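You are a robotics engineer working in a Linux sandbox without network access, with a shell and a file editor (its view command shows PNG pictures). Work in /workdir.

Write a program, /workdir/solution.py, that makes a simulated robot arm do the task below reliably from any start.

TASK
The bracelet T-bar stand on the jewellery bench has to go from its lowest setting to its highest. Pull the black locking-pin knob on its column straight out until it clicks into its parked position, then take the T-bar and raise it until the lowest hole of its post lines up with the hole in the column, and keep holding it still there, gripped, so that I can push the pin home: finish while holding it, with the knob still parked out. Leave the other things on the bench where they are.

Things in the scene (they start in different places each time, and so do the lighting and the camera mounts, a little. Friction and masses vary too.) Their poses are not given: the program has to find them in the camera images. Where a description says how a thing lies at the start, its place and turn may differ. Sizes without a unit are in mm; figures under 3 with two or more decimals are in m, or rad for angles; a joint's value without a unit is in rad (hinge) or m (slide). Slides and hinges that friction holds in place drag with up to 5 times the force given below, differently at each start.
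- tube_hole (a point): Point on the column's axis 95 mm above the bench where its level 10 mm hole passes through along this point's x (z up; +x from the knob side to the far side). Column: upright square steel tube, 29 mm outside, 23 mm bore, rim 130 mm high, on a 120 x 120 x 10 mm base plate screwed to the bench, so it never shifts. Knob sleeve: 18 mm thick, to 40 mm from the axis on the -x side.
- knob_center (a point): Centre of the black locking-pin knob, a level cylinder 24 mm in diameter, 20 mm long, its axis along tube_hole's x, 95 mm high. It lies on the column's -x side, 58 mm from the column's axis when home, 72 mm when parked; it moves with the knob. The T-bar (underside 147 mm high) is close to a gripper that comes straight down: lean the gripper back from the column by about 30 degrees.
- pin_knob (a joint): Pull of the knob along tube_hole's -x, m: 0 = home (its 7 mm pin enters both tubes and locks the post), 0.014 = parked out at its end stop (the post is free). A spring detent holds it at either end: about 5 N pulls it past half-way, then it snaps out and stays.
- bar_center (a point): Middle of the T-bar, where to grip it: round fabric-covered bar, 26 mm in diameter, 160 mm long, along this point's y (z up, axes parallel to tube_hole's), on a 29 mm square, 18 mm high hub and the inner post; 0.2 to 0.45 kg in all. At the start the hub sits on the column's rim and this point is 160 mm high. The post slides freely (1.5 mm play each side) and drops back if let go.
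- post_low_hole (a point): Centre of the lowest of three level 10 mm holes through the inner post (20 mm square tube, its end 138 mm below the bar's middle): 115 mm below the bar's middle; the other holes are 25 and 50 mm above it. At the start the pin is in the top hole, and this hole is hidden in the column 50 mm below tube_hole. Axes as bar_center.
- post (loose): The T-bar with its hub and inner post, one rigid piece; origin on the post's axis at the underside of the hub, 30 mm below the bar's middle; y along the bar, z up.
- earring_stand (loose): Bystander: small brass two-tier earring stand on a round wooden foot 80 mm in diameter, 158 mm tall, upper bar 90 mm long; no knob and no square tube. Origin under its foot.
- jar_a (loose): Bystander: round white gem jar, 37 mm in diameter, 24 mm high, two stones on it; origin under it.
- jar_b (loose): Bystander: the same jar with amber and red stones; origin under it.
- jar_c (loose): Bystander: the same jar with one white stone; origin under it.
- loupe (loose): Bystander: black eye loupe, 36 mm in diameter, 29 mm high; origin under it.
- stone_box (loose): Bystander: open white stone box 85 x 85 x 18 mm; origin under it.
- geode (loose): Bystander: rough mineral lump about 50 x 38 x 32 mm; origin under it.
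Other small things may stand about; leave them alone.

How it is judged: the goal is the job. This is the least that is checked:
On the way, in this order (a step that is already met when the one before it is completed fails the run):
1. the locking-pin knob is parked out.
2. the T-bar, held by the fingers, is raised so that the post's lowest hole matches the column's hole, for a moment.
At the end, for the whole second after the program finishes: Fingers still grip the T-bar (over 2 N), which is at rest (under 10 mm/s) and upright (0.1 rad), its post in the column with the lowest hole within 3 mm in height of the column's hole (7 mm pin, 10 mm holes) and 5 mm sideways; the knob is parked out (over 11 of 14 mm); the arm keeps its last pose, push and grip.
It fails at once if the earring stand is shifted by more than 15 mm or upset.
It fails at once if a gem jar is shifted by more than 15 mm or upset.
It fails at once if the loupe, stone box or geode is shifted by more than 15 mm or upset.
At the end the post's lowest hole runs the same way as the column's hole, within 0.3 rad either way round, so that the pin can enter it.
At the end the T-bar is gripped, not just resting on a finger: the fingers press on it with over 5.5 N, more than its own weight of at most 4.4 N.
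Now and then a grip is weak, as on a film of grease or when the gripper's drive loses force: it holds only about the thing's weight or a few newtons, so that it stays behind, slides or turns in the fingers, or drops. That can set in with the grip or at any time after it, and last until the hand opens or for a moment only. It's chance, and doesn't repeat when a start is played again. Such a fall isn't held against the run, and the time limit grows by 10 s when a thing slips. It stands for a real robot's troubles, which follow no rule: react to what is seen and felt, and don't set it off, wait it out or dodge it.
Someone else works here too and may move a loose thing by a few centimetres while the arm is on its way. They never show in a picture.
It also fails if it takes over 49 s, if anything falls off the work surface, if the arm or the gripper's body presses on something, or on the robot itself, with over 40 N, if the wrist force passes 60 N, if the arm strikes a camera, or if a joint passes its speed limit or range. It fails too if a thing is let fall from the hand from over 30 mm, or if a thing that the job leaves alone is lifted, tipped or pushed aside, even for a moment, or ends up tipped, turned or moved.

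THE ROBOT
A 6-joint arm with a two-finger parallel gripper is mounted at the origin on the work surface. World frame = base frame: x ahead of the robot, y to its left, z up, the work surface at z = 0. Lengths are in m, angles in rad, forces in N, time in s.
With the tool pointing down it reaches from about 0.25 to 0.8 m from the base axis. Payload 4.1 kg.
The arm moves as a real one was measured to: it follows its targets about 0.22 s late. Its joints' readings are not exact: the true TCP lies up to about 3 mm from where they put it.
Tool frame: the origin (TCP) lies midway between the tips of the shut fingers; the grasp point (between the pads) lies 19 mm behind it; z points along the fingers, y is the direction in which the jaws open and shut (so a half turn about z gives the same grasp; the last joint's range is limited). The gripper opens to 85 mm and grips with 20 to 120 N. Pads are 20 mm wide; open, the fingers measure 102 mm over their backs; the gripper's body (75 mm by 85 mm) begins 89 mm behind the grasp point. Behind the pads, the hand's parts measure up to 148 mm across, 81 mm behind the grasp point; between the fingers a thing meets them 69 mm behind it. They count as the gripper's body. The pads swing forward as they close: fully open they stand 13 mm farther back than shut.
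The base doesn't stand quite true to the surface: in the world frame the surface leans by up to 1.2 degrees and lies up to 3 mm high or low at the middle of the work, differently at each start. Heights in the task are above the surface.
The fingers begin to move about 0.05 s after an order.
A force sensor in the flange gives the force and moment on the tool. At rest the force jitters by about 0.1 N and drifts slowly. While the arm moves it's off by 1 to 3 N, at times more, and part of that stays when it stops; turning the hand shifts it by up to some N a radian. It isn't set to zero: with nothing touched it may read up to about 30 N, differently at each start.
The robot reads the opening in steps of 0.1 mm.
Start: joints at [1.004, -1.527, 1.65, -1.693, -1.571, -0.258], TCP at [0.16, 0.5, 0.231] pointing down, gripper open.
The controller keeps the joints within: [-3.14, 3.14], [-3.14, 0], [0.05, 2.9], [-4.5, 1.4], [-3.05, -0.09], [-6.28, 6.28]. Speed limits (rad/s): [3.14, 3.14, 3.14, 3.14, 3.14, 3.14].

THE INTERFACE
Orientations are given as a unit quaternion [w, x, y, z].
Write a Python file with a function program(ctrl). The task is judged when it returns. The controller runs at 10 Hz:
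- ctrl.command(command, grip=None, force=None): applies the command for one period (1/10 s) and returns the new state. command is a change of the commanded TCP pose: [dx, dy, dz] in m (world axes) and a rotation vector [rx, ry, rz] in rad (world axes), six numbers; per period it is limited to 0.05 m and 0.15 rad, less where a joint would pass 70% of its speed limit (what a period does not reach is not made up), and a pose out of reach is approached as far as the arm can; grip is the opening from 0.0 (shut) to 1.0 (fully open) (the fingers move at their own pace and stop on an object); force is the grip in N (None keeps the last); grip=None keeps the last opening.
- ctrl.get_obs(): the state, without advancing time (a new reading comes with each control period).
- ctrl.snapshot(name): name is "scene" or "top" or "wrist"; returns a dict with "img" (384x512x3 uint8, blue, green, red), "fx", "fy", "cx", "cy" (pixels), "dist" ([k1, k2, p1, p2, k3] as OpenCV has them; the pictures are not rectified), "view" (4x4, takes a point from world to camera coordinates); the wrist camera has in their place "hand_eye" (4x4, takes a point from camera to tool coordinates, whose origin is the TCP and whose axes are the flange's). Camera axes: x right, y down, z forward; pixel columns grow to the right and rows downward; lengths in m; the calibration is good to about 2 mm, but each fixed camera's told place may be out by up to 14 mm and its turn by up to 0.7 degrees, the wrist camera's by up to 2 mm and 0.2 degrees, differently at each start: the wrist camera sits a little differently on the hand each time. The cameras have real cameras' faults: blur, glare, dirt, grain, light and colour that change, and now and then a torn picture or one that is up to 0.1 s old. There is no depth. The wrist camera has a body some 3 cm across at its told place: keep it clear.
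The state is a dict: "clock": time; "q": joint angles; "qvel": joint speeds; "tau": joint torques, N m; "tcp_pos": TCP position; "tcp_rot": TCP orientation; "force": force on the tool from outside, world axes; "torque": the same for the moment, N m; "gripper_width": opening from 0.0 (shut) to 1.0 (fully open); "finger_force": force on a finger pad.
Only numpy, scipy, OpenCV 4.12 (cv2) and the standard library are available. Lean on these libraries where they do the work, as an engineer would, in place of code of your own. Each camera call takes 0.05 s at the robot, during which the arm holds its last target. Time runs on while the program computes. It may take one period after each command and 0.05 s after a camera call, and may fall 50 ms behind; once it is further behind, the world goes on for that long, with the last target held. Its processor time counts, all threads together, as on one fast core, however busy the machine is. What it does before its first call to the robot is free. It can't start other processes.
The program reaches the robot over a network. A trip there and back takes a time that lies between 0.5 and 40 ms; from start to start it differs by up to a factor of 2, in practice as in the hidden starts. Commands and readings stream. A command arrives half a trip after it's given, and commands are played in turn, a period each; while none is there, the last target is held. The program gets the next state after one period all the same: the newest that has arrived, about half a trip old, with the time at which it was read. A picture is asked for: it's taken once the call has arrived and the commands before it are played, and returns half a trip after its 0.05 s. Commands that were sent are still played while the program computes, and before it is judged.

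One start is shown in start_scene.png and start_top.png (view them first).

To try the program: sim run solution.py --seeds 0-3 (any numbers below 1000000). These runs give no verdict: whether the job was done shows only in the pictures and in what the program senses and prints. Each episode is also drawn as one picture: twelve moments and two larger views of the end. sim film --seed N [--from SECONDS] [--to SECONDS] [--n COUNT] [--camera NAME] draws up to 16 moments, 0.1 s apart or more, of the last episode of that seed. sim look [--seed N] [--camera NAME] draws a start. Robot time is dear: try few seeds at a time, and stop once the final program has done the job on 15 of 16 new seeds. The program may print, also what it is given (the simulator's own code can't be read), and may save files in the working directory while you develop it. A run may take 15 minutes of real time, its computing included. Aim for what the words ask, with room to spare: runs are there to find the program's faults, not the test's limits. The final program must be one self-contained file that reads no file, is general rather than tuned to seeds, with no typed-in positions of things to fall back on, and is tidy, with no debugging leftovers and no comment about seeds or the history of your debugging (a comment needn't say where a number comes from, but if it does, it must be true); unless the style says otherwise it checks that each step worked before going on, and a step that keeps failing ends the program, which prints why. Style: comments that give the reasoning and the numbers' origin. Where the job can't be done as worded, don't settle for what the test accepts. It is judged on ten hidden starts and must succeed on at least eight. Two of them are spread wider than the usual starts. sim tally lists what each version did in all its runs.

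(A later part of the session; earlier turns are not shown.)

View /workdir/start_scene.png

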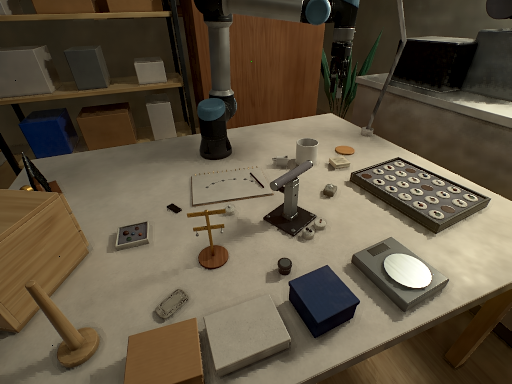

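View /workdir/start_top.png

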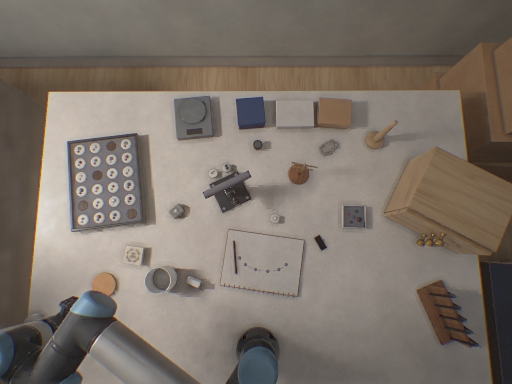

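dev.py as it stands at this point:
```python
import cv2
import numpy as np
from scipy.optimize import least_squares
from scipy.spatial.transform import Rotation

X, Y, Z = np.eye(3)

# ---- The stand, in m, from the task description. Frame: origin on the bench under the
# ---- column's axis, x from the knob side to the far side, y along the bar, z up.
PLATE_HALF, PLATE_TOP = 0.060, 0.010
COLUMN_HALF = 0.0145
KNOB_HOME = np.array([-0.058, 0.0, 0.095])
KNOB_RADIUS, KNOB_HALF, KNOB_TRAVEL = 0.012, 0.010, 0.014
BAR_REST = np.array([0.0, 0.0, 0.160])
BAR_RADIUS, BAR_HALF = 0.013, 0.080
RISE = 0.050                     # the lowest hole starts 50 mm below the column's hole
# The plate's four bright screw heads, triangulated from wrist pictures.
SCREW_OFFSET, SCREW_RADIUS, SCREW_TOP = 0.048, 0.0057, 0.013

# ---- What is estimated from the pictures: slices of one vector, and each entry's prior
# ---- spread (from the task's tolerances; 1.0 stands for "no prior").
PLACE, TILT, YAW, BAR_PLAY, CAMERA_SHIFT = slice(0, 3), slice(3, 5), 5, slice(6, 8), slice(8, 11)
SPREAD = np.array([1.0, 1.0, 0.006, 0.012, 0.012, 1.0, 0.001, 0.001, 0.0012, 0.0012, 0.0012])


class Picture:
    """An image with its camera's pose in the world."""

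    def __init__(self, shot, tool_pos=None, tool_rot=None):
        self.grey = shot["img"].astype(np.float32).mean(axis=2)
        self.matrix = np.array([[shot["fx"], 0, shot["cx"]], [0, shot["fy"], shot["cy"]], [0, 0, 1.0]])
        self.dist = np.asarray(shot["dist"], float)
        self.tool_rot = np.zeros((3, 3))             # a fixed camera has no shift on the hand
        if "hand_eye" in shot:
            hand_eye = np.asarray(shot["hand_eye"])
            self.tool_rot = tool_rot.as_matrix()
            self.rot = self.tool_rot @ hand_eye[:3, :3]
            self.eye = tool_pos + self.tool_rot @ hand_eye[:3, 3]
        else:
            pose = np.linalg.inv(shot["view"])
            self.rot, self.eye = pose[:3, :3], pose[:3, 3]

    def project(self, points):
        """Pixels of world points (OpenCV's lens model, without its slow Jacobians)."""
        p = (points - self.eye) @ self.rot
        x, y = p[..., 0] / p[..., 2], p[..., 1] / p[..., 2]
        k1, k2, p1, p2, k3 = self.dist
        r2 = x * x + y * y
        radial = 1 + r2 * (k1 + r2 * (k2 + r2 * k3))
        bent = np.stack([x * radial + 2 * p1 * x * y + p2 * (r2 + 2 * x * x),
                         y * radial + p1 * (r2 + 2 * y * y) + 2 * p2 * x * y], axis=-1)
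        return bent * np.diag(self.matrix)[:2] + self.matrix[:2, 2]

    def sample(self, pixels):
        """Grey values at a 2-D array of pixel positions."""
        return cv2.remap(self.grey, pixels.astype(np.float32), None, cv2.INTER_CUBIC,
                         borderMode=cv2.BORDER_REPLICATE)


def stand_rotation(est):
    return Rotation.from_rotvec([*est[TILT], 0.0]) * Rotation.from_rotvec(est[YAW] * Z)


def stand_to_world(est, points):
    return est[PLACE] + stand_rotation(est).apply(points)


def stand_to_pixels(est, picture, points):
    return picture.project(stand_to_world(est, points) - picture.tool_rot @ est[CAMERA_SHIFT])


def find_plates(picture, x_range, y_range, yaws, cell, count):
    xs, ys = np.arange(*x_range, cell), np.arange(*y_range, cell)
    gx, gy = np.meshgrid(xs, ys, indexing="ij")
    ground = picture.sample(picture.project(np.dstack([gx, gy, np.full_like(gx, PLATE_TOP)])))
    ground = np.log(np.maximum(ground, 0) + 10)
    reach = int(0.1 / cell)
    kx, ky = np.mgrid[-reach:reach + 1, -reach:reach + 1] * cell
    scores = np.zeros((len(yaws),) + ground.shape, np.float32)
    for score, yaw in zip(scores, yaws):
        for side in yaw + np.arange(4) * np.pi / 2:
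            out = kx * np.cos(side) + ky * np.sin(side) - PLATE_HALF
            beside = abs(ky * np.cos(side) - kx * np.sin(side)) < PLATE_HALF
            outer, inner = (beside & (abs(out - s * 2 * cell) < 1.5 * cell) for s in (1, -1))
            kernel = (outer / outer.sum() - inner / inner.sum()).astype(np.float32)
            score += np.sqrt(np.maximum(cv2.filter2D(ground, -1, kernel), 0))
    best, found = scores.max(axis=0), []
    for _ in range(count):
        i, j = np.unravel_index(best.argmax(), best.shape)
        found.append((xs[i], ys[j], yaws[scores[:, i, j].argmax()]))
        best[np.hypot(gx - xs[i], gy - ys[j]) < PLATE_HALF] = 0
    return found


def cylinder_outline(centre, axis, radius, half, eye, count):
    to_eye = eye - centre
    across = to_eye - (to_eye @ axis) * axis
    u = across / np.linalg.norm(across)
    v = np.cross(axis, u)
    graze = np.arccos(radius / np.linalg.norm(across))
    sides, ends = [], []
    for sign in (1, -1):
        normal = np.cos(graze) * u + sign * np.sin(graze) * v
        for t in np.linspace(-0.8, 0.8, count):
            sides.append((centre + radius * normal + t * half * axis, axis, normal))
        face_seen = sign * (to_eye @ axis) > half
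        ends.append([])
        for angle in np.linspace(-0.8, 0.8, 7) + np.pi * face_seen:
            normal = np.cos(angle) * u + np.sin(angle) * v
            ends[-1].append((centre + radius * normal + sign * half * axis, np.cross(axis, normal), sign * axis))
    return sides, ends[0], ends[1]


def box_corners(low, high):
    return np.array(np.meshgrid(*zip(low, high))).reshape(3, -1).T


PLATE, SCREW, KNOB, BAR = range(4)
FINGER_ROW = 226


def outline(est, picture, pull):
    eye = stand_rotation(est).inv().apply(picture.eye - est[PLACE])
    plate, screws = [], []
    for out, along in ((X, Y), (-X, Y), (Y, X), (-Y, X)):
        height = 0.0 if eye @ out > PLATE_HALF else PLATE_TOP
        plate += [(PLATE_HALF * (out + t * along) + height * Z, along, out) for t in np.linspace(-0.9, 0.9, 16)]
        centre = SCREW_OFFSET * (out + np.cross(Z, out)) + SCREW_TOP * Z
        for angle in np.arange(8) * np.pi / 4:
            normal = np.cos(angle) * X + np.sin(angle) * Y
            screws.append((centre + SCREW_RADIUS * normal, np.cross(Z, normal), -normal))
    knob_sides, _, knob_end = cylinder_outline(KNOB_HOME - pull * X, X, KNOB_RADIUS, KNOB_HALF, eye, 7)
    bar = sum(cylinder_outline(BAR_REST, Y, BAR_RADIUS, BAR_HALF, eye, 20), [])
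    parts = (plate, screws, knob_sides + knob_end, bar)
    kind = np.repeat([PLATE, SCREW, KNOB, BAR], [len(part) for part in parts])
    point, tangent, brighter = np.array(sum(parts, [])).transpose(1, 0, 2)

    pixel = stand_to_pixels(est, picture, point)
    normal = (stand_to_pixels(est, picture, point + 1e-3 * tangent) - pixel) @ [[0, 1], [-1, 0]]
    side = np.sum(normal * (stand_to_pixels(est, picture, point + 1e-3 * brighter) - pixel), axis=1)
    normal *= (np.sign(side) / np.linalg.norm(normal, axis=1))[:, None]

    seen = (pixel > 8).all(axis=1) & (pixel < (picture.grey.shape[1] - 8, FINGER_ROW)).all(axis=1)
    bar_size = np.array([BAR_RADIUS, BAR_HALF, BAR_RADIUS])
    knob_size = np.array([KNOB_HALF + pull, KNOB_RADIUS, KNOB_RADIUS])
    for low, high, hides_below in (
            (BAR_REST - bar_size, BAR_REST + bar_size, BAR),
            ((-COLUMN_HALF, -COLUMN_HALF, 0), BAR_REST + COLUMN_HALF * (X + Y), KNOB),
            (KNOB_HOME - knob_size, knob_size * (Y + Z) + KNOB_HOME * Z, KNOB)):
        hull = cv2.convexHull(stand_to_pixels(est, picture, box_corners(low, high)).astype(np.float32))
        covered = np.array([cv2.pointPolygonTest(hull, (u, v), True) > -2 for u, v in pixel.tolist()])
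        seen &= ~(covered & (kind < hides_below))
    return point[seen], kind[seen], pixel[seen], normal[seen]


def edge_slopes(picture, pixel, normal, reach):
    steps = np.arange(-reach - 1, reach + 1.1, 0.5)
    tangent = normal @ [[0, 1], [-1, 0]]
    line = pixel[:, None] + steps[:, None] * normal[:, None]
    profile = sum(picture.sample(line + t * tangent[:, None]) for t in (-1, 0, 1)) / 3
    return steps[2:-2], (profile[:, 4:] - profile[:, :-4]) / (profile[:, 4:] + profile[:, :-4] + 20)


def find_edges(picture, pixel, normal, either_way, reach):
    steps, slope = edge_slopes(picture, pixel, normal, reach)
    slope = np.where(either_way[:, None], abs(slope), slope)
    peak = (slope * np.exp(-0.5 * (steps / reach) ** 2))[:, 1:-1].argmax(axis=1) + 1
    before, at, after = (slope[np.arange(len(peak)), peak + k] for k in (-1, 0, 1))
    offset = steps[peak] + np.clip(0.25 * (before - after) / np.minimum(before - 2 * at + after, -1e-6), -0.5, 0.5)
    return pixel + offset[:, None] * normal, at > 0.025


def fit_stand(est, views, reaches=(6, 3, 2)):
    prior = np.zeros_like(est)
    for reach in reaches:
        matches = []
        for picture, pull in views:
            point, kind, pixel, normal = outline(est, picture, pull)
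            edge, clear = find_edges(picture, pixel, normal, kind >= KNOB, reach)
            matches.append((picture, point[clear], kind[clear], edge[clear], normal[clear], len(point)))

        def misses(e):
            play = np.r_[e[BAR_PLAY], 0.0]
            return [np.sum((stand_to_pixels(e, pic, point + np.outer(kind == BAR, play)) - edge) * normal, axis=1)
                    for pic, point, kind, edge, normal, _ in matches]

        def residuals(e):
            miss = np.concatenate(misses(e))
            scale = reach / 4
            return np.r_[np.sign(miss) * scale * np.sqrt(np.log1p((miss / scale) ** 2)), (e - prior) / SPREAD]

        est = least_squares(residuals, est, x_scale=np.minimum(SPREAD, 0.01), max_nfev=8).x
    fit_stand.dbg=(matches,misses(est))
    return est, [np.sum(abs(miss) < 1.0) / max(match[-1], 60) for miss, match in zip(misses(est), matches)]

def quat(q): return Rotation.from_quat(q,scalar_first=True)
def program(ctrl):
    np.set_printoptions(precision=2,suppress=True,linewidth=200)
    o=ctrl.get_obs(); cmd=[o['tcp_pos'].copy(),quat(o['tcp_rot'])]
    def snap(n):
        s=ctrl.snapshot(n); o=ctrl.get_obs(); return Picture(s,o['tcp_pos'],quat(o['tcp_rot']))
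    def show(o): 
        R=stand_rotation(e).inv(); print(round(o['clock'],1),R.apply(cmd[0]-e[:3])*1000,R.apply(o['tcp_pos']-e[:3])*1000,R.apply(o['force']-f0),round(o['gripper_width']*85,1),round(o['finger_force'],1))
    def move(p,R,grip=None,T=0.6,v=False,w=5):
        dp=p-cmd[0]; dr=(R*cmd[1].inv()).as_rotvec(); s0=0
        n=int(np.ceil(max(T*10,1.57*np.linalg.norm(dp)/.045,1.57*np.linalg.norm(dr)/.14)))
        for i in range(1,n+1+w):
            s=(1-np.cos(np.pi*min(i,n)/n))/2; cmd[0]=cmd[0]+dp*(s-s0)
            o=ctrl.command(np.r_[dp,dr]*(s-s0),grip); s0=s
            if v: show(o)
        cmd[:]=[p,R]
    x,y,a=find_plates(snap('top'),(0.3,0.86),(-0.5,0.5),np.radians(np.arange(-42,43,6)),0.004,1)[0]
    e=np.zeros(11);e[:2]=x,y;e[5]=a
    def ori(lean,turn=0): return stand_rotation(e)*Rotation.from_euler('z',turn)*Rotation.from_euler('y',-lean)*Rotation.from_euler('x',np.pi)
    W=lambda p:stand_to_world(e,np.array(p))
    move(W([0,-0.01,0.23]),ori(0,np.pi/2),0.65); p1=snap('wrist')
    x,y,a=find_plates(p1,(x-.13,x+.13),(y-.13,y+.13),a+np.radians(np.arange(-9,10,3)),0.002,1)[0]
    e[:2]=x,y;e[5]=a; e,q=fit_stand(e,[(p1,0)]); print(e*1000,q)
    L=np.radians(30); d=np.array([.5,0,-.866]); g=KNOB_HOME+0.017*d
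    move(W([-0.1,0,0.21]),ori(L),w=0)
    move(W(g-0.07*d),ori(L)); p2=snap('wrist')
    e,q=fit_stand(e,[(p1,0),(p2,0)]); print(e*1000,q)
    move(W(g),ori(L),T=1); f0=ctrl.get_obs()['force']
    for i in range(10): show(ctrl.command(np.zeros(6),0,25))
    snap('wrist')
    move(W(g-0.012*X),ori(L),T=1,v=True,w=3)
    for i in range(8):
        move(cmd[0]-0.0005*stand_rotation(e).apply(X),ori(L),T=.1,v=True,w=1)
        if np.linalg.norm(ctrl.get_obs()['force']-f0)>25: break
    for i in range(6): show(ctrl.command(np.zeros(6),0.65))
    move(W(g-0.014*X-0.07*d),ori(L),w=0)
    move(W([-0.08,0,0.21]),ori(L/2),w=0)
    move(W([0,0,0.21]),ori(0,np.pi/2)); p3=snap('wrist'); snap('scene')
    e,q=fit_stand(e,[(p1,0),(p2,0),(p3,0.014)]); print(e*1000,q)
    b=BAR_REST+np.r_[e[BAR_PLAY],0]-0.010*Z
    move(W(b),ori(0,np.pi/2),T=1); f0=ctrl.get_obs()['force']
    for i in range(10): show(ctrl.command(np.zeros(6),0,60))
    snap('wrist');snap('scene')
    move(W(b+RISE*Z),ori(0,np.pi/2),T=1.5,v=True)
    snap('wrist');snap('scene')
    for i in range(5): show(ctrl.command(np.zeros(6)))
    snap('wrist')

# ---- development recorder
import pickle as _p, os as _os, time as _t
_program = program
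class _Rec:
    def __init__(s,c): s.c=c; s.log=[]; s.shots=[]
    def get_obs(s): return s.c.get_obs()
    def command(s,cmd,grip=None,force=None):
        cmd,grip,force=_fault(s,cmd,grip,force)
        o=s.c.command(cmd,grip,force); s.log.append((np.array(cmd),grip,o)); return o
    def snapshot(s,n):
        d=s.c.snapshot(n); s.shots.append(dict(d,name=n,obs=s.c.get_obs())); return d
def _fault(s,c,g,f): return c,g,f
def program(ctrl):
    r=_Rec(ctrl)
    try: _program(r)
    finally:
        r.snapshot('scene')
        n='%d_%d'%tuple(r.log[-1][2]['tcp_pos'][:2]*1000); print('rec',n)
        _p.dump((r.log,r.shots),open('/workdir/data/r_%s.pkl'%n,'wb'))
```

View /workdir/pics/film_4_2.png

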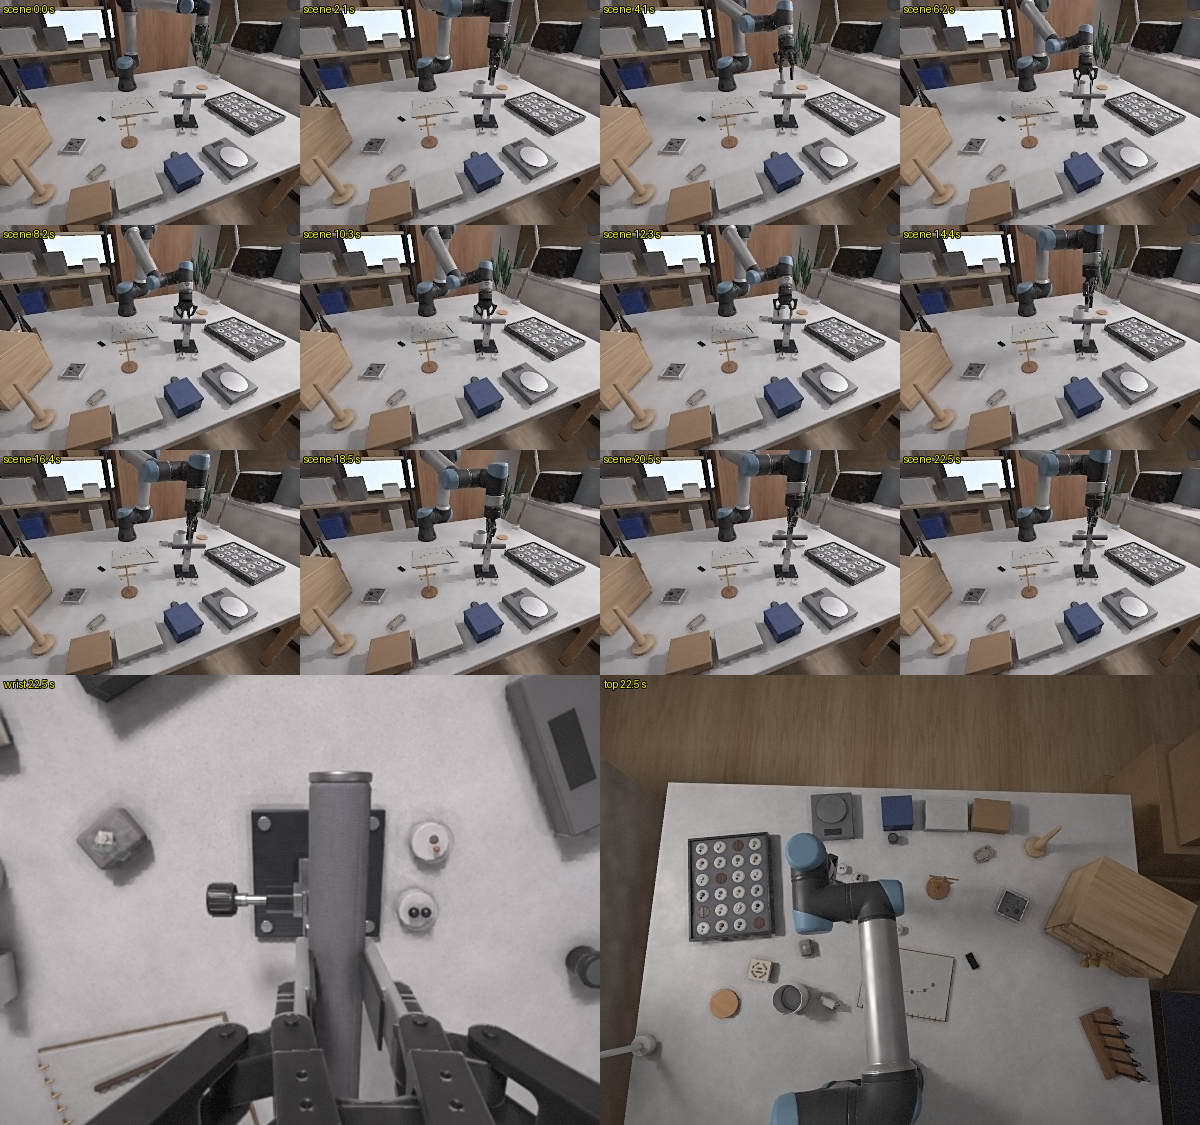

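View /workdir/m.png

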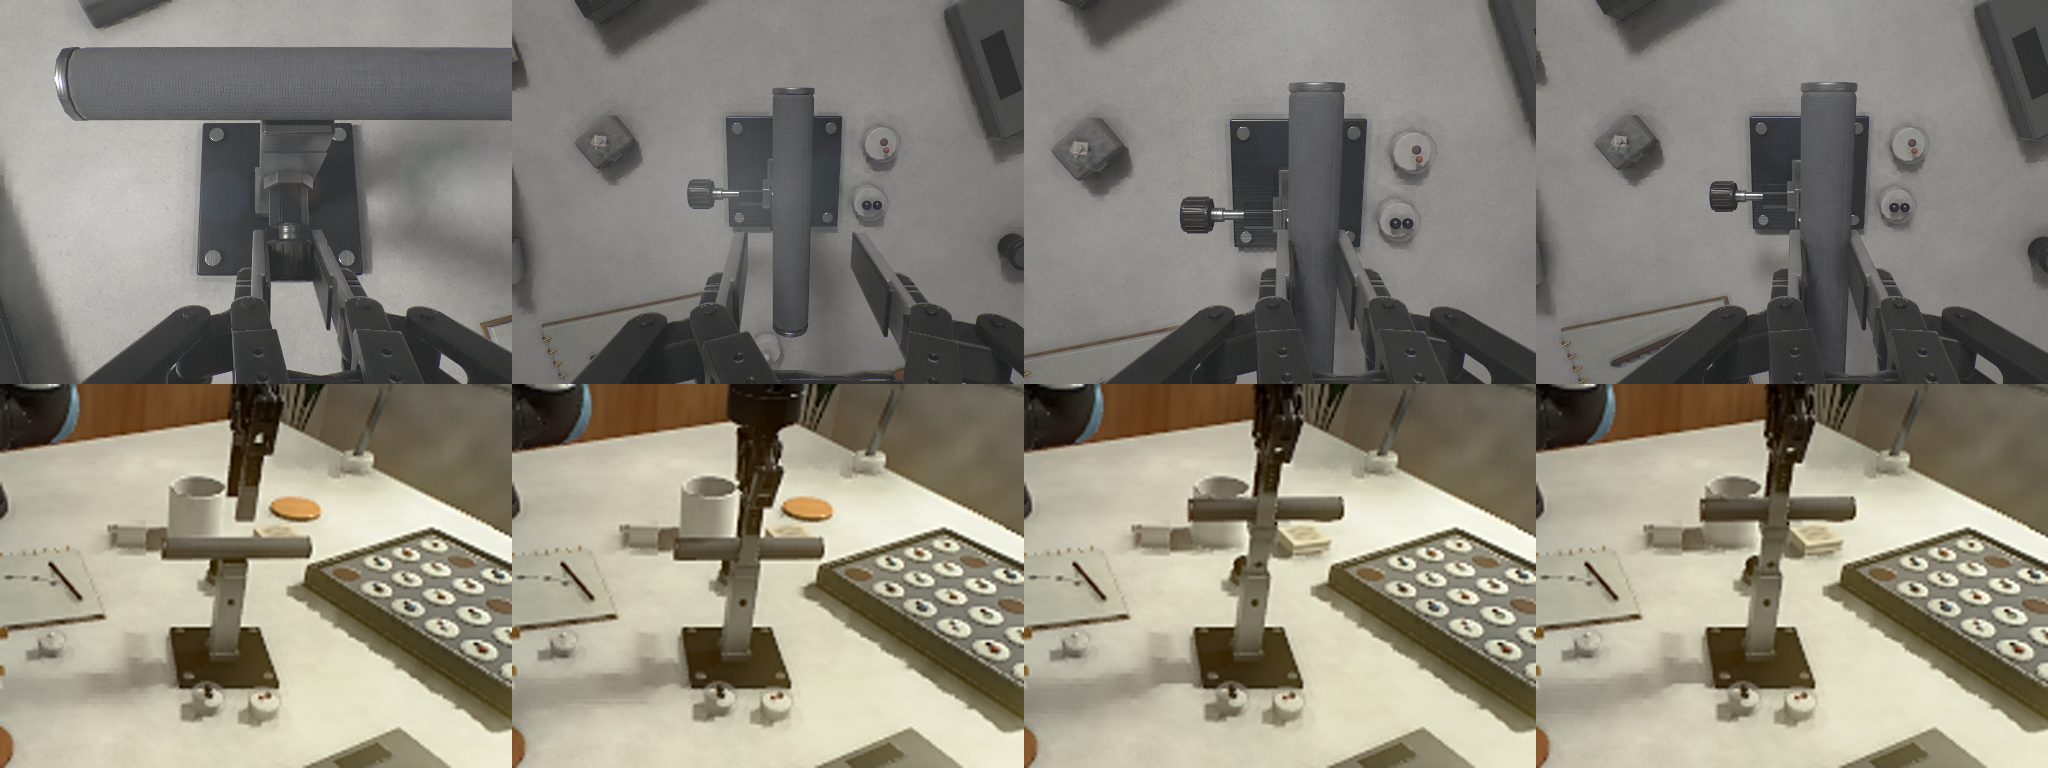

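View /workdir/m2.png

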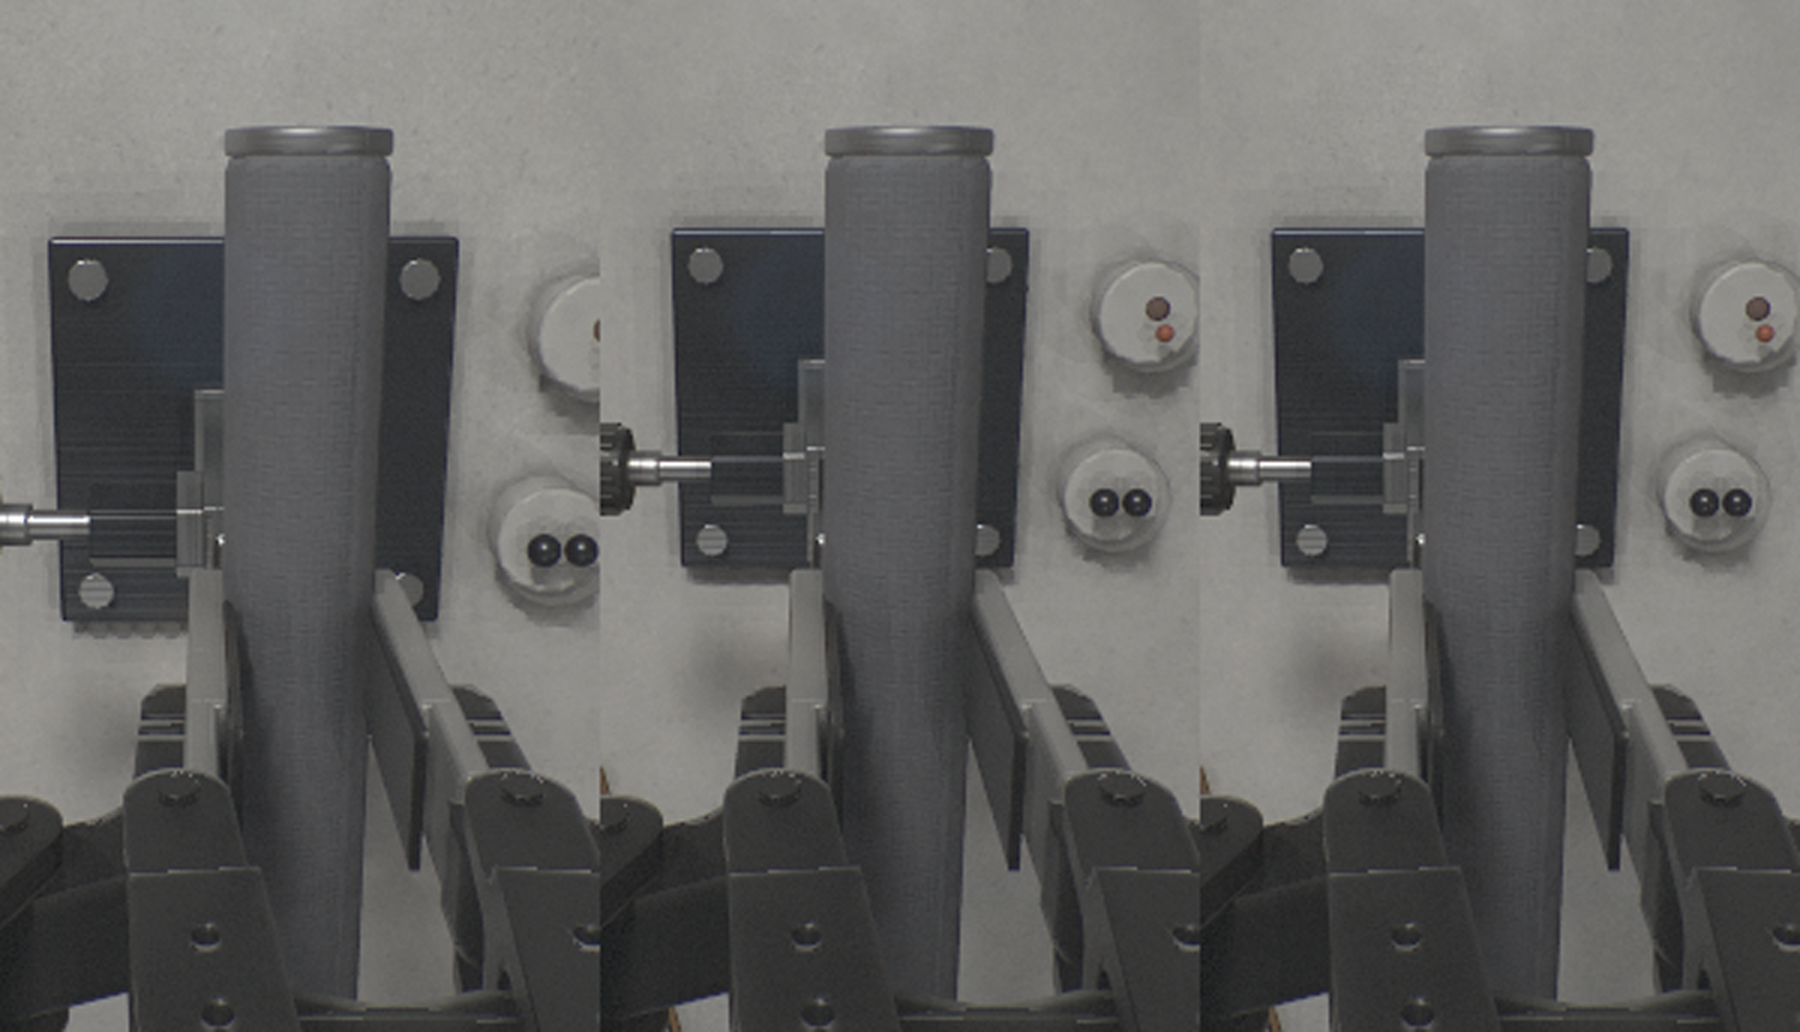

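```bash
cd /workdir; cat > solution.py <<'E'
"""Park the locking-pin knob of the bracelet stand, raise its T-bar 50 mm and hold it there.

The top camera finds the stand's dark base plate roughly. The wrist camera then fits the
stand's outline from two directions. The knob is pulled until its end stop is felt, and a
picture confirms that it is parked. The bar is gripped while it rests on the column, so the
hand's own rise measures the bar's, provided that it has not slid in the fingers: the wrist
camera checks that too. A step that fails is undone and tried again from a fresh look.
"""
import cv2
import numpy as np
from scipy.optimize import least_squares
from scipy.spatial.transform import Rotation

X, Y, Z = np.eye(3)

# The stand, in m, from the task description. Its frame: origin on the bench under the
# column's axis, x from the knob side to the far side, y along the bar, z up.
PLATE_HALF, PLATE_TOP = 0.060, 0.010
COLUMN_HALF = 0.0145
KNOB_HOME = np.array([-0.058, 0.0, 0.095])
KNOB_RADIUS, KNOB_HALF, KNOB_TRAVEL = 0.012, 0.010, 0.014
BAR_REST = np.array([0.0, 0.0, 0.160])
BAR_RADIUS, BAR_HALF = 0.013, 0.080
RISE = 0.050  # the post's lowest hole starts this far below the column's hole
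# The plate's four bright screw heads, measured in wrist pictures.
SCREW_OFFSET, SCREW_RADIUS, SCREW_TOP = 0.048, 0.0057, 0.013

# The estimate is one vector: the stand's place, tilt and yaw, the post's play in the column,
# and the error of the wrist camera's told place (tool axes). SPREAD is each entry's expected
# size, a little over half of the task's tolerance for it; 1.0 leaves an entry free.
PLACE, TILT, YAW, BAR_PLAY, CAMERA_SHIFT = slice(0, 3), slice(3, 5), 5, slice(6, 8), slice(8, 11)
SPREAD = np.array([1.0, 1.0, 0.003, 0.012, 0.012, 1.0, 0.001, 0.001, 0.0012, 0.0012, 0.0012])
PLATE, SCREW, KNOB, BAR = range(4)  # parts of the outline; later ones can hide earlier ones
FINGER_ROW = 226  # the fingers fill the wrist picture from about row 230 down
GOOD_FIT = 0.55   # share of the outline found within a pixel; true fits reach about 0.9

JAW_SPAN = 0.085
OPENING = 0.046 / JAW_SPAN  # 10 mm clear of knob or bar each side, yet slim beside the earring stand
HELD_WIDTHS = (0.017, 0.030)  # the fingers flex: knob and bar both read about 22 mm when gripped
KNOB_FORCE = 30.0  # N; ample for the 5 N detent, and little side load if closed off-centre
BAR_FORCE = 60.0   # N; over ten times the T-bar's weight
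LEAN = np.radians(30)  # advised by the task, to clear the bar above the knob
KNOB_DEPTH = 0.017  # TCP beyond the knob's centre: puts the knob in the middle of the pads
BAR_DEPTH = 0.010   # TCP below the bar's axis: the tips stop just above the wider hub (12 mm)
LOOK_HEIGHT = 0.215  # fingertips 40 mm above the bar, the tallest thing in the work area
PARKED = 0.012     # seen pull that counts as parked; the detent leaves it at 0 or 14 mm
SLIP_LIMIT = 0.0015  # half of the 3 mm by which the holes may differ
ATTEMPTS = 4


class StepFailed(Exception):
    """A step did not do what it should; the message says what was seen or felt."""


# ------------------------------------------------------------------------------ vision

class Picture:
    """A grey image together with its camera's pose in the world."""

    def __init__(self, shot, tool_pos, tool_rot):
        self.grey = shot["img"].astype(np.float32).mean(axis=2)
        self.focal = np.array([shot["fx"], shot["fy"]])
        self.centre = np.array([shot["cx"], shot["cy"]])
        self.dist = shot["dist"]
        self.tool_rot = tool_rot.as_matrix()
        if "hand_eye" in shot:
            hand_eye = np.asarray(shot["hand_eye"])
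            self.rot = self.tool_rot @ hand_eye[:3, :3]
            self.eye = tool_pos + self.tool_rot @ hand_eye[:3, 3]
        else:
            pose = np.linalg.inv(shot["view"])
            self.rot, self.eye = pose[:3, :3], pose[:3, 3]

    def project(self, points):
        """Pixels of an array of world points."""
        local = (points - self.eye) @ self.rot
        bent, _ = cv2.projectPoints(local.reshape(-1, 3), np.zeros(3), np.zeros(3), np.eye(3), self.dist)
        return bent.reshape(points.shape[:-1] + (2,)) * self.focal + self.centre

    def sample(self, pixels):
        """Grey values at a 2-D array of pixel positions."""
        return cv2.remap(self.grey, pixels.astype(np.float32), None, cv2.INTER_CUBIC,
                         borderMode=cv2.BORDER_REPLICATE)


def estimate_at(x, y, yaw):
    est = np.zeros_like(SPREAD)
    est[PLACE], est[YAW] = (x, y, 0.0), yaw
    return est


def stand_rotation(est):
    return Rotation.from_rotvec([*est[TILT], 0.0]) * Rotation.from_rotvec(est[YAW] * Z)


def stand_to_world(est, points):
    return est[PLACE] + stand_rotation(est).apply(points)


def stand_to_pixels(est, picture, points):
    return picture.project(stand_to_world(est, points) - picture.tool_rot @ est[CAMERA_SHIFT])


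def eye_in_stand(est, picture):
    return stand_rotation(est).inv().apply(picture.eye - est[PLACE])


def bar_centre(est):
    return BAR_REST + np.r_[est[BAR_PLAY], 0.0]


def find_plates(picture, x_range, y_range, yaws, cell, count):
    """(x, y, yaw) of the best dark 120 mm squares in a bird's-eye warp of the picture."""
    xs, ys = np.arange(*x_range, cell), np.arange(*y_range, cell)
    gx, gy = np.meshgrid(xs, ys, indexing="ij")
    ground = picture.sample(picture.project(np.dstack([gx, gy, np.full_like(gx, PLATE_TOP)])))
    ground = np.log(np.maximum(ground, 0) + 10)  # ratios of brightness outlast changes of light
    reach = int(0.1 / cell)
    kx, ky = np.mgrid[-reach:reach + 1, -reach:reach + 1] * cell
    scores = np.zeros((len(yaws),) + ground.shape, np.float32)
    for score, yaw in zip(scores, yaws):
        for side in yaw + np.arange(4) * np.pi / 2:
            out = kx * np.cos(side) + ky * np.sin(side) - PLATE_HALF
            beside = abs(ky * np.cos(side) - kx * np.sin(side)) < PLATE_HALF
            outer, inner = (beside & (abs(out - s * 2 * cell) < 1.5 * cell) for s in (1, -1))
            kernel = (outer / outer.sum() - inner / inner.sum()).astype(np.float32)
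            # The root makes four fair sides count for more than two strong ones.
            score += np.sqrt(np.maximum(cv2.filter2D(ground, -1, kernel), 0))
    best, found = scores.max(axis=0), []
    for _ in range(count):
        i, j = np.unravel_index(best.argmax(), best.shape)
        found.append((xs[i], ys[j], yaws[scores[:, i, j].argmax()]))
        best[np.hypot(gx - xs[i], gy - ys[j]) < PLATE_HALF] = 0
    return found


def cylinder_outline(centre, axis, radius, half, eye, count):
    """A cylinder's silhouette as lists of (point, tangent, outward direction):
    its two sides, then the arcs at its +axis and -axis ends."""
    to_eye = eye - centre
    across = to_eye - (to_eye @ axis) * axis
    u = across / np.linalg.norm(across)
    v = np.cross(axis, u)
    graze = np.arccos(radius / np.linalg.norm(across))
    sides, ends = [], []
    for sign in (1, -1):
        normal = np.cos(graze) * u + sign * np.sin(graze) * v
        sides.append([(centre + radius * normal + t * half * axis, axis, normal)
                      for t in np.linspace(-0.8, 0.8, count)])
        # Where the end face is in view, the silhouette is the far half of its rim.
        angles = np.linspace(-0.8, 0.8, 7) + np.pi * (sign * (to_eye @ axis) > half)
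        ends.append([(centre + radius * n + sign * half * axis, np.cross(axis, n), sign * axis)
                     for n in np.outer(np.cos(angles), u) + np.outer(np.sin(angles), v)])
    return sides + ends


def knob_outline(eye, pull):
    left, right, _, outer_end = cylinder_outline(KNOB_HOME - pull * X, X, KNOB_RADIUS, KNOB_HALF, eye, 7)
    return left + right + outer_end


def project_edges(est, picture, edges):
    """Points, pixels and unit pixel normals of a list of (point, tangent, direction)."""
    point, tangent, direction = np.array(edges).transpose(1, 0, 2)
    pixel, ahead, aside = (stand_to_pixels(est, picture, point + 1e-3 * d) for d in (0, tangent, direction))
    normal = (ahead - pixel) @ [[0, 1], [-1, 0]]
    sign = np.sign(np.sum(normal * (aside - pixel), axis=1))
    return point, pixel, normal * (sign / np.linalg.norm(normal, axis=1))[:, None]


def stand_outline(est, picture, pull):
    """The stand's visible edges. On plate and screws the normals point to the brighter side."""
    eye = eye_in_stand(est, picture)
    plate, screws = [], []
    for out in (X, Y, -X, -Y):
        along = np.cross(Z, out)
        height = 0.0 if eye @ out > PLATE_HALF else PLATE_TOP  # a side in view ends at the bench
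        plate += [(PLATE_HALF * (out + t * along) + height * Z, along, out) for t in np.linspace(-0.9, 0.9, 16)]
        centre = SCREW_OFFSET * (out + along) + SCREW_TOP * Z
        for angle in np.arange(8) * np.pi / 4:
            normal = np.cos(angle) * X + np.sin(angle) * Y
            screws.append((centre + SCREW_RADIUS * normal, np.cross(Z, normal), -normal))
    bar = sum(cylinder_outline(BAR_REST, Y, BAR_RADIUS, BAR_HALF, eye, 20), [])
    parts = (plate, screws, knob_outline(eye, pull), bar)
    kind = np.repeat([PLATE, SCREW, KNOB, BAR], [len(part) for part in parts])
    point, pixel, normal = project_edges(est, picture, sum(parts, []))

    seen = (pixel > 8).all(axis=1) & (pixel < (picture.grey.shape[1] - 8, FINGER_ROW)).all(axis=1)
    bar_size = np.array([BAR_RADIUS, BAR_HALF, BAR_RADIUS])
    knob_size = np.array([KNOB_HALF + pull, KNOB_RADIUS, KNOB_RADIUS])
    for low, high, hides_before in (  # boxes round the bar, the column, and the knob with its sleeve
            (BAR_REST - bar_size, BAR_REST + bar_size, BAR),
            (-COLUMN_HALF * (X + Y), BAR_REST + COLUMN_HALF * (X + Y), KNOB),
            (KNOB_HOME - knob_size, (KNOB_HOME + knob_size) * (Y + Z), KNOB)):
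        corners = np.array(np.meshgrid(*zip(low, high))).reshape(3, -1).T
        hull = cv2.convexHull(stand_to_pixels(est, picture, corners).astype(np.float32))
        covered = np.array([cv2.pointPolygonTest(hull, p, True) > -2 for p in pixel.tolist()])
        seen &= ~(covered & (kind < hides_before))
    return point[seen], kind[seen], pixel[seen], normal[seen]


def edge_slopes(picture, pixel, normal, reach):
    """Offsets (px) along each normal, and the relative rise in brightness over 2 px there."""
    steps = np.arange(-reach - 1, reach + 1.1, 0.5)
    tangent = normal @ [[0, 1], [-1, 0]]
    line = pixel[:, None] + steps[:, None] * normal[:, None]
    profile = sum(picture.sample(line + t * tangent[:, None]) for t in (-1, 0, 1)) / 3
    ahead, behind = profile[:, 4:], profile[:, :-4]
    return steps[2:-2], (ahead - behind) / (ahead + behind + 20)  # the 20 damps grain in the dark


def strongest_edges(steps, slope):
    """Sub-pixel offset of each row's peak, nearer ones preferred, and whether it is above the grain."""
    peak = (slope * np.exp(-0.5 * (steps / steps[-1]) ** 2))[:, 1:-1].argmax(axis=1) + 1
    before, at, after = (slope[np.arange(len(peak)), peak + k] for k in (-1, 0, 1))
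    vertex = 0.25 * (before - after) / np.minimum(before - 2 * at + after, -1e-6)
    return steps[peak] + np.clip(vertex, -0.5, 0.5), at > 0.025


def fit_stand(est, views):
    """Fit the outline to all (picture, knob's pull) views at once, searching ever closer to it.
    Returns the estimate and the share of the outline found in the last view."""
    for reach in (6, 3, 2):
        matches = []
        for picture, pull in views:
            point, kind, pixel, normal = stand_outline(est, picture, pull)
            if len(point) < 50:  # a quarter of the outline: the stand is mostly out of view
                return est, 0.0
            steps, slope = edge_slopes(picture, pixel, normal, reach)
            # Knob and bar pass in front of both the dark plate and the pale bench.
            offset, clear = strongest_edges(steps, np.where((kind >= KNOB)[:, None], abs(slope), slope))
            edge = pixel + offset[:, None] * normal
            matches.append((picture, point[clear], kind[clear] == BAR, edge[clear], normal[clear]))

        def misses(e):
            play = bar_centre(e) - BAR_REST
            return [np.sum((stand_to_pixels(e, pic, pts + np.outer(on_bar, play)) - edges) * normals, axis=1)
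                    for pic, pts, on_bar, edges, normals in matches]

        def residuals(e):  # a Cauchy loss on the edges only, so that shadows count for little
            miss, scale = np.concatenate(misses(e)), reach / 4
            return np.r_[np.sign(miss) * scale * np.sqrt(np.log1p((miss / scale) ** 2)), e / SPREAD]

        est = least_squares(residuals, est, x_scale=np.minimum(SPREAD, 0.01), max_nfev=8).x
    return est, np.sum(abs(misses(est)[-1]) < 1.0) / len(point)


def knob_pull(est, picture):
    """How far out the knob is, from a view that has the pale bench behind it."""
    eye, pulls, scores = eye_in_stand(est, picture), np.arange(-0.002, KNOB_TRAVEL + 0.003, 0.001), []
    for pull in pulls:
        _, pixel, normal = project_edges(est, picture, knob_outline(eye, pull))
        _, slope = edge_slopes(picture, pixel, normal, 0)
        scores.append(np.sqrt(np.maximum(slope, 0)).sum())
    return pulls[np.argmax(scores)]


def bar_slip(est, before, after):
    """How far the bar has sunk in the fingers between two sets of wrist pictures.

    The camera looks straight down on the held bar from about 180 mm, so a bar that sinks
    looks narrower, by 0.3 px per mm. The median over its length resolves that.
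    """
    eye = eye_in_stand(est, before[0])
    left, right, _, _ = cylinder_outline(bar_centre(est), Y, BAR_RADIUS, BAR_HALF, eye, 160)
    _, pixel, normal = project_edges(est, before[0], left + right)
    widths, usable = [], (pixel[:, 1] < FINGER_ROW).reshape(2, -1).all(axis=0)
    for pictures in (before, after):
        steps = edge_slopes(pictures[0], pixel, normal, 5)[0]
        slope = np.median([edge_slopes(picture, pixel, normal, 5)[1] for picture in pictures], axis=0)
        offset, clear = strongest_edges(steps, abs(slope))
        edge = (pixel + offset[:, None] * normal).reshape(2, -1, 2)
        widths.append(np.linalg.norm(edge[0] - edge[1], axis=1))
        usable &= clear.reshape(2, -1).all(axis=0)
    if usable.sum() < 10:
        raise StepFailed("the held bar's edges can't be seen")
    return (eye[2] - BAR_REST[2]) * (np.median((widths[0] / widths[1])[usable]) - 1)


# --------------------------------------------------------------------------------- arm

class Arm:
    """Keeps track of the commanded pose and moves it smoothly."""

    def __init__(self, ctrl):
        self.ctrl = ctrl
        self.obs = ctrl.get_obs()
        self.pos, self.rot = self.measured_pose()

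    def measured_pose(self):
        w, x, y, z = self.obs["tcp_rot"]
        return np.array(self.obs["tcp_pos"]), Rotation.from_quat([x, y, z, w])

    @property
    def force(self):
        return np.array(self.obs["force"])

    @property
    def width(self):
        return self.obs["gripper_width"] * JAW_SPAN

    def picture(self, camera="wrist"):
        shot = self.ctrl.snapshot(camera)
        self.obs = self.ctrl.get_obs()
        return Picture(shot, *self.measured_pose())

    def step(self, shift=(0, 0, 0), turn=(0, 0, 0), grip=None, force=None):
        self.obs = self.ctrl.command(np.r_[shift, turn].astype(float), grip, force)
        self.pos, self.rot = self.pos + shift, Rotation.from_rotvec(turn) * self.rot

    def move(self, pos, rot=None, speed=0.4, grip=None, check=None):
        """A straight move with a cosine profile, calling check() each period. The peak rates
        (at most 0.04 m and 0.14 rad a period) stay under the controller's limits."""
        shift = pos - self.pos
        turn = np.zeros(3) if rot is None else (rot * self.rot.inv()).as_rotvec()
        periods = np.pi / 2 * max(np.linalg.norm(shift) / (0.1 * speed), np.linalg.norm(turn) / 0.14, 2)
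        for share in np.diff(-np.cos(np.linspace(0, np.pi, int(np.ceil(periods)) + 1))) / 2:
            self.step(share * shift, share * turn, grip)
            if check:
                check()

    def settle(self, check=None):
        """Wait out the arm's lag, until it moves under 0.15 mm a period."""
        for period in range(12):
            before = self.measured_pose()[0]
            self.step()
            if check:
                check()
            if period >= 2 and np.linalg.norm(self.measured_pose()[0] - before) < 0.00015:
                return

    def travel(self, pos, rot, grip=None):
        """Move through free space and stop. What the controller's limits cut off is not made
        up, so a clear shortfall means that the commanded pose must be read back."""
        self.move(pos, rot, grip=grip)
        self.settle()
        at, facing = self.measured_pose()
        if np.linalg.norm(at - pos) > 0.0005 or (facing * rot.inv()).magnitude() > 0.005:
            self.pos, self.rot = at, facing

    def force_guard(self, limit, doing):
        """A check that fails once the wrist force has changed by limit from what it is now."""
        zero = self.force

        def check():
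            load = np.linalg.norm(self.force - zero)
            if load > limit:
                raise StepFailed(f"met {load:.0f} N while {doing}")
        return check

    def reach(self, pos, rot, what):
        """Slip the open fingers round something. Moving puts the force off by up to about 3 N."""
        check = self.force_guard(10.0, f"reaching for the {what}")
        self.move(pos, rot, speed=0.09, check=check)
        self.settle(check)
        if np.linalg.norm(self.measured_pose()[0] - pos) > 0.002:
            raise StepFailed(f"the {what} is out of reach")

    def close(self, force, what):
        for _ in range(6):  # from OPENING the fingers are shut and at full force in about 0.4 s
            self.step(grip=0.0, force=force)
        self.check_grip(force, what)

    def holding(self):
        return HELD_WIDTHS[0] < self.width < HELD_WIDTHS[1]

    def check_grip(self, force, what):
        if not self.holding():
            raise StepFailed(f"the {what} is not between the fingers")
        if self.obs["finger_force"] < force / 3:
            raise StepFailed(f"the grip on the {what} is weak ({self.obs['finger_force']:.0f} N)")

    def release(self):
        for period in range(15):
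            self.step(grip=OPENING)
            if period >= 2 and self.width > OPENING * JAW_SPAN - 0.003:
                return


# --------------------------------------------------------------------------------- job

class Job:
    def __init__(self, ctrl):
        self.arm = Arm(ctrl)
        self.est = None
        self.views = {}  # the latest good (picture, knob's pull) from each direction
        self.rest = None  # where the TCP was when it gripped the resting bar

    def world(self, point):
        return stand_to_world(self.est, point)

    def axis(self, direction):
        return stand_rotation(self.est).apply(direction)

    def bar_attitude(self):
        """Pointing down, jaws across the bar, camera over the bar's +y end."""
        return stand_rotation(self.est) * Rotation.from_euler("ZX", [np.pi / 2, np.pi])

    def knob_attitude(self):
        """Leaning back from the column, jaws level, camera on the upper side."""
        return stand_rotation(self.est) * Rotation.from_euler("YX", [-LEAN, np.pi])

    def hover(self):
        self.arm.travel(self.world(LOOK_HEIGHT * Z), self.bar_attitude(), OPENING)

    def find_stand(self):
        """Visit the top camera's dark squares until the wrist camera recognises the stand."""
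        for _ in range(2):
            # The area is the arm's reach ahead; a square repeats after a quarter turn.
            for x, y, yaw in find_plates(self.arm.picture("top"), (0.28, 0.82), (-0.48, 0.48),
                                         np.radians(np.arange(-42, 43, 6)), 0.005, 2):
                self.est = estimate_at(x, y, yaw)
                self.hover()
                picture = self.arm.picture()
                (x, y, yaw), = find_plates(picture, (x - 0.13, x + 0.13), (y - 0.13, y + 0.13),
                                           yaw + np.radians(np.arange(-12, 13, 3)), 0.002, 1)
                # Bar and knob tell which side of the square is which.
                fits = [fit_stand(estimate_at(x, y, yaw + turn), [(picture, 0.0)])
                        for turn in (0.0, np.pi / 2, -np.pi / 2)]
                self.est, quality = max(fits, key=lambda fit: fit[1])
                if quality > GOOD_FIT:
                    return
        raise StepFailed("the stand was not found")

    def look(self, direction, pull=None):
        """Refine the estimate with a picture from here and return the knob's pull, measured unless
        given. The two directions differ by a quarter turn of the hand, which exposes the camera's
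        mounting error. A torn or smeared picture is taken again."""
        for _ in range(3):
            picture = self.arm.picture()
            view = (picture, knob_pull(self.est, picture) if pull is None else pull)
            others = [v for name, v in self.views.items() if name != direction]
            est, quality = fit_stand(self.est, others + [view])
            if quality > GOOD_FIT:
                self.est, self.views[direction] = est, view
                return knob_pull(est, picture) if pull is None else pull
        raise StepFailed(f"the stand's outline doesn't fit the picture from {direction}")

    def pull_knob(self, pull):
        arm = self.arm
        along_fingers = np.sin(LEAN) * X - np.cos(LEAN) * Z
        grasp = KNOB_HOME - pull * X + KNOB_DEPTH * along_fingers
        standoff = grasp - 0.07 * along_fingers  # the whole stand is in view from here
        gate = LOOK_HEIGHT * Z - 0.06 * X  # the hand turns above the bar and descends in front of it
        arm.move(self.world(gate), self.knob_attitude())
        try:
            arm.travel(self.world(standoff), self.knob_attitude())
            self.look("the front", pull)
            arm.reach(self.world(grasp), self.knob_attitude(), "knob")
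            arm.close(KNOB_FORCE, "knob")
            self.pull_to_stop(KNOB_TRAVEL - pull)
        finally:
            arm.release()
            arm.move(self.world(standoff - KNOB_TRAVEL * X), speed=0.2)
            arm.move(self.world(gate), speed=0.2)

    def pull_to_stop(self, travel):
        """Arm and stop give about 10 N per mm and the arm lags two periods, so the last
        part is done at 0.4 mm a period. The next look judges the result."""
        arm, out = self.arm, self.axis(-X)
        start, zero = arm.measured_pose()[0], arm.force
        jammed = arm.force_guard(25.0, "pulling the knob")
        pulled = 0.0
        while pulled < travel + 0.003:
            stride = 0.001 if pulled < travel - 0.0015 else 0.0004
            arm.step(stride * out)
            pulled += stride
            past_detent = (arm.measured_pose()[0] - start) @ out > travel - 0.003
            if past_detent and (zero - arm.force) @ out > 5.0:
                return
            jammed()

    def raise_bar(self):
        arm, up = self.arm, self.axis(Z)
        arm.reach(self.world(bar_centre(self.est) - BAR_DEPTH * Z), self.bar_attitude(), "bar")
        # Closing presses the bar onto the rim with about 6 N, which the lift takes off again.
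        jammed = arm.force_guard(25.0, "raising the bar")
        arm.close(BAR_FORCE, "bar")
        self.rest = arm.measured_pose()[0]
        before = [arm.picture() for _ in range(3)]

        def check():
            jammed()
            arm.check_grip(BAR_FORCE, "bar")

        # The first 3 mm go slowly: a post that is still locked shows before the force is large.
        arm.move(self.rest + 0.003 * up, speed=0.012, check=check)
        arm.move(self.rest + RISE * up, speed=0.05, check=check)
        arm.settle(check)
        sag = RISE - (arm.measured_pose()[0] - self.rest) @ up  # the arm yields to the weight
        arm.move(arm.pos + sag * up, check=check)
        arm.settle(check)

        after = [arm.picture() for _ in range(3)]
        slip = bar_slip(self.est, before, after)
        if abs(slip) > SLIP_LIMIT:
            raise StepFailed(f"the bar slid {slip * 1000:.1f} mm in the fingers")
        if knob_pull(self.est, after[-1]) < PARKED:
            raise StepFailed("the knob is no longer parked")
        arm.step()
        check()
        rise = (arm.measured_pose()[0] - self.rest) @ up - slip
        if abs(rise - RISE) > 0.002:
            raise StepFailed(f"the bar rose {rise * 1000:.1f} mm")
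        print(f"Holding the T-bar {rise * 1000:.1f} mm up with {arm.obs['finger_force']:.0f} N; "
              "the knob is parked and the pin can be pushed home.")

    def put_bar_back(self):
        """Set the bar down on the rim if it is still held, then open and withdraw."""
        arm, up = self.arm, self.axis(Z)
        if self.rest is not None and arm.holding():
            arm.settle()
            zero = arm.force
            while arm.holding() and (arm.force - zero) @ up < 8.0:  # 8 N: more than its weight
                height = (arm.pos - self.rest) @ up
                if height <= 0:
                    break
                # A bar that has slid lands early, by at most the pads' overlap with it.
                arm.step(-(0.003 if height > BAR_DEPTH + 0.005 else 0.001) * up)
        self.rest = None
        arm.release()
        arm.move(self.world(LOOK_HEIGHT * Z), speed=0.15)

    def run(self):
        self.find_stand()
        tries = {"park the knob": 0, "raise the bar": 0}
        while True:
            self.hover()
            pull = self.look("above")
            step = "park the knob" if pull < PARKED else "raise the bar"
            if tries[step] == ATTEMPTS:
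                raise StepFailed(f"could not {step} in {ATTEMPTS} tries")
            if step == "park the knob" and tries[step]:
                print(f"The knob is only {pull * 1000:.0f} mm out.")
            tries[step] += 1
            try:
                if step == "park the knob":
                    self.pull_knob(max(pull, 0.0))
                else:
                    self.raise_bar()
                    return
            except StepFailed as failure:
                print(f"Try {tries[step]} to {step} failed: {failure}.")
                if step == "raise the bar":
                    self.put_bar_back()


def program(ctrl):
    try:
        Job(ctrl).run()
    except StepFailed as failure:
        print(f"Stopped: {failure}.")
E
cat > calib.py <<'E'

# slip-gauge ground truth: regrip at known shallower depths and compare with the first reference
def program(ctrl):
    global BAR_DEPTH, SLIP_LIMIT, bar_slip
    real=bar_slip; S=[]
    def spy(est,b,a):
        S.append((est,b,a,job.rest.copy())); return real(est,b,a)
    bar_slip=spy
    job=Job(ctrl); job.run(); print(ctrl.get_obs()['clock'])
    for d in (0.008,0.006):
        job.put_bar_back(); job.arm.settle(); BAR_DEPTH=d; job.raise_bar()
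    for i in range(3):
        print(['%.2f/%.2f'%(real(S[i][0],S[i][1],S[j][2])*1000,(S[j][3][2]-S[i][3][2])*1000) for j in range(3)])
E
cat solution.py calib.py rec.py > dev.py; sim run dev.py --seeds 0,1,6
```

```text
seed 0: stopped at 39.93 s: the program stopped with an error, or used up its computing time (39.93 s, 0.47 s of it while the program computed)
  peaks (forces smoothed over 0.04 s; joint_speed as a share of its limit): {'wrist_N': 13.4, 'joint_speed': 0.45}
  printed:
    Traceback (most recent call last):
      File "/workdir/dev.py", line 581, in program
        try: _program(r)
             ~~~~~~~~^^^
      File "/workdir/dev.py", line 563, in program
        job.put_bar_back(); job.arm.settle(); BAR_DEPTH=d; job.raise_bar()
                                                           ~~~~~~~~~~~~~^^
      File "/workdir/dev.py", line 478, in raise_bar
        arm.close(BAR_FORCE, "bar")
        ~~~~~~~~~^^^^^^^^^^^^^^^^^^
      File "/workdir/dev.py", line 362, in close
        self.check_grip(force, what)
        ~~~~~~~~~~~~~~~^^^^^^^^^^^^^
      File "/workdir/dev.py", line 371, in check_grip
        raise StepFailed(f"the grip on the {what} is weak ({self.obs['finger_force']:.0f} N)")
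    program.StepFailed: the grip on the bar is weak (16 N)
    Holding the T-bar 51.0 mm up with 61 N; the knob is parked and the pin can be pushed home.
    22.2083
    Holding the T-bar 50.3 mm up with 61 N; the knob is parked and the pin can be pushed home.
    rec 541_133
seed 1: stopped at 33.43 s: the program stopped with an error, or used up its computing time (33.43 s, 0.52 s of it while the program computed)
  peaks (forces smoothed over 0.04 s; joint_speed as a share of its limit): {'wrist_N': 16.24, 'joint_speed': 0.44}
  printed:
    Traceback (most recent call last):
      File "/workdir/dev.py", line 581, in program
        try: _program(r)
             ~~~~~~~~^^^
      File "/workdir/dev.py", line 563, in program
        job.put_bar_back(); job.arm.settle(); BAR_DEPTH=d; job.raise_bar()
                                                           ~~~~~~~~~~~~~^^
      File "/workdir/dev.py", line 497, in raise_bar
        raise StepFailed(f"the bar slid {slip * 1000:.1f} mm in the fingers")
    program.StepFailed: the bar slid 1.6 mm in the fingers
    Holding the T-bar 49.5 mm up with 61 N; the knob is parked and the pin can be pushed home.
    22.775
    rec 546_-258
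seed 6: ran (45.78 s, 0.57 s of it while the program computed)
  peaks (forces smoothed over 0.04 s; joint_speed as a share of its limit): {'wrist_N': 14.19, 'joint_speed': 0.41}
  printed:
    Holding the T-bar 50.7 mm up with 61 N; the knob is parked and the pin can be pushed home.
    22.8667
    Holding the T-bar 50.1 mm up with 61 N; the knob is parked and the pin can be pushed home.
    Holding the T-bar 50.0 mm up with 60 N; the knob is parked and the pin can be pushed home.
    ['-0.63/0.00', '2.24/2.00', '3.42/4.02']
    ['-2.56/-2.00', '-0.03/0.00', '1.56/2.02']
    ['-4.33/-4.02', '-1.85/-2.02', '0.04/0.00']
    rec 664_92
seed 0 drawn, picture: /workdir/pics/film_7_0.png
seed 1 drawn, picture: /workdir/pics/film_7_1.png
seed 6 drawn, picture: /workdir/pics/film_7_6.png
3 run
```

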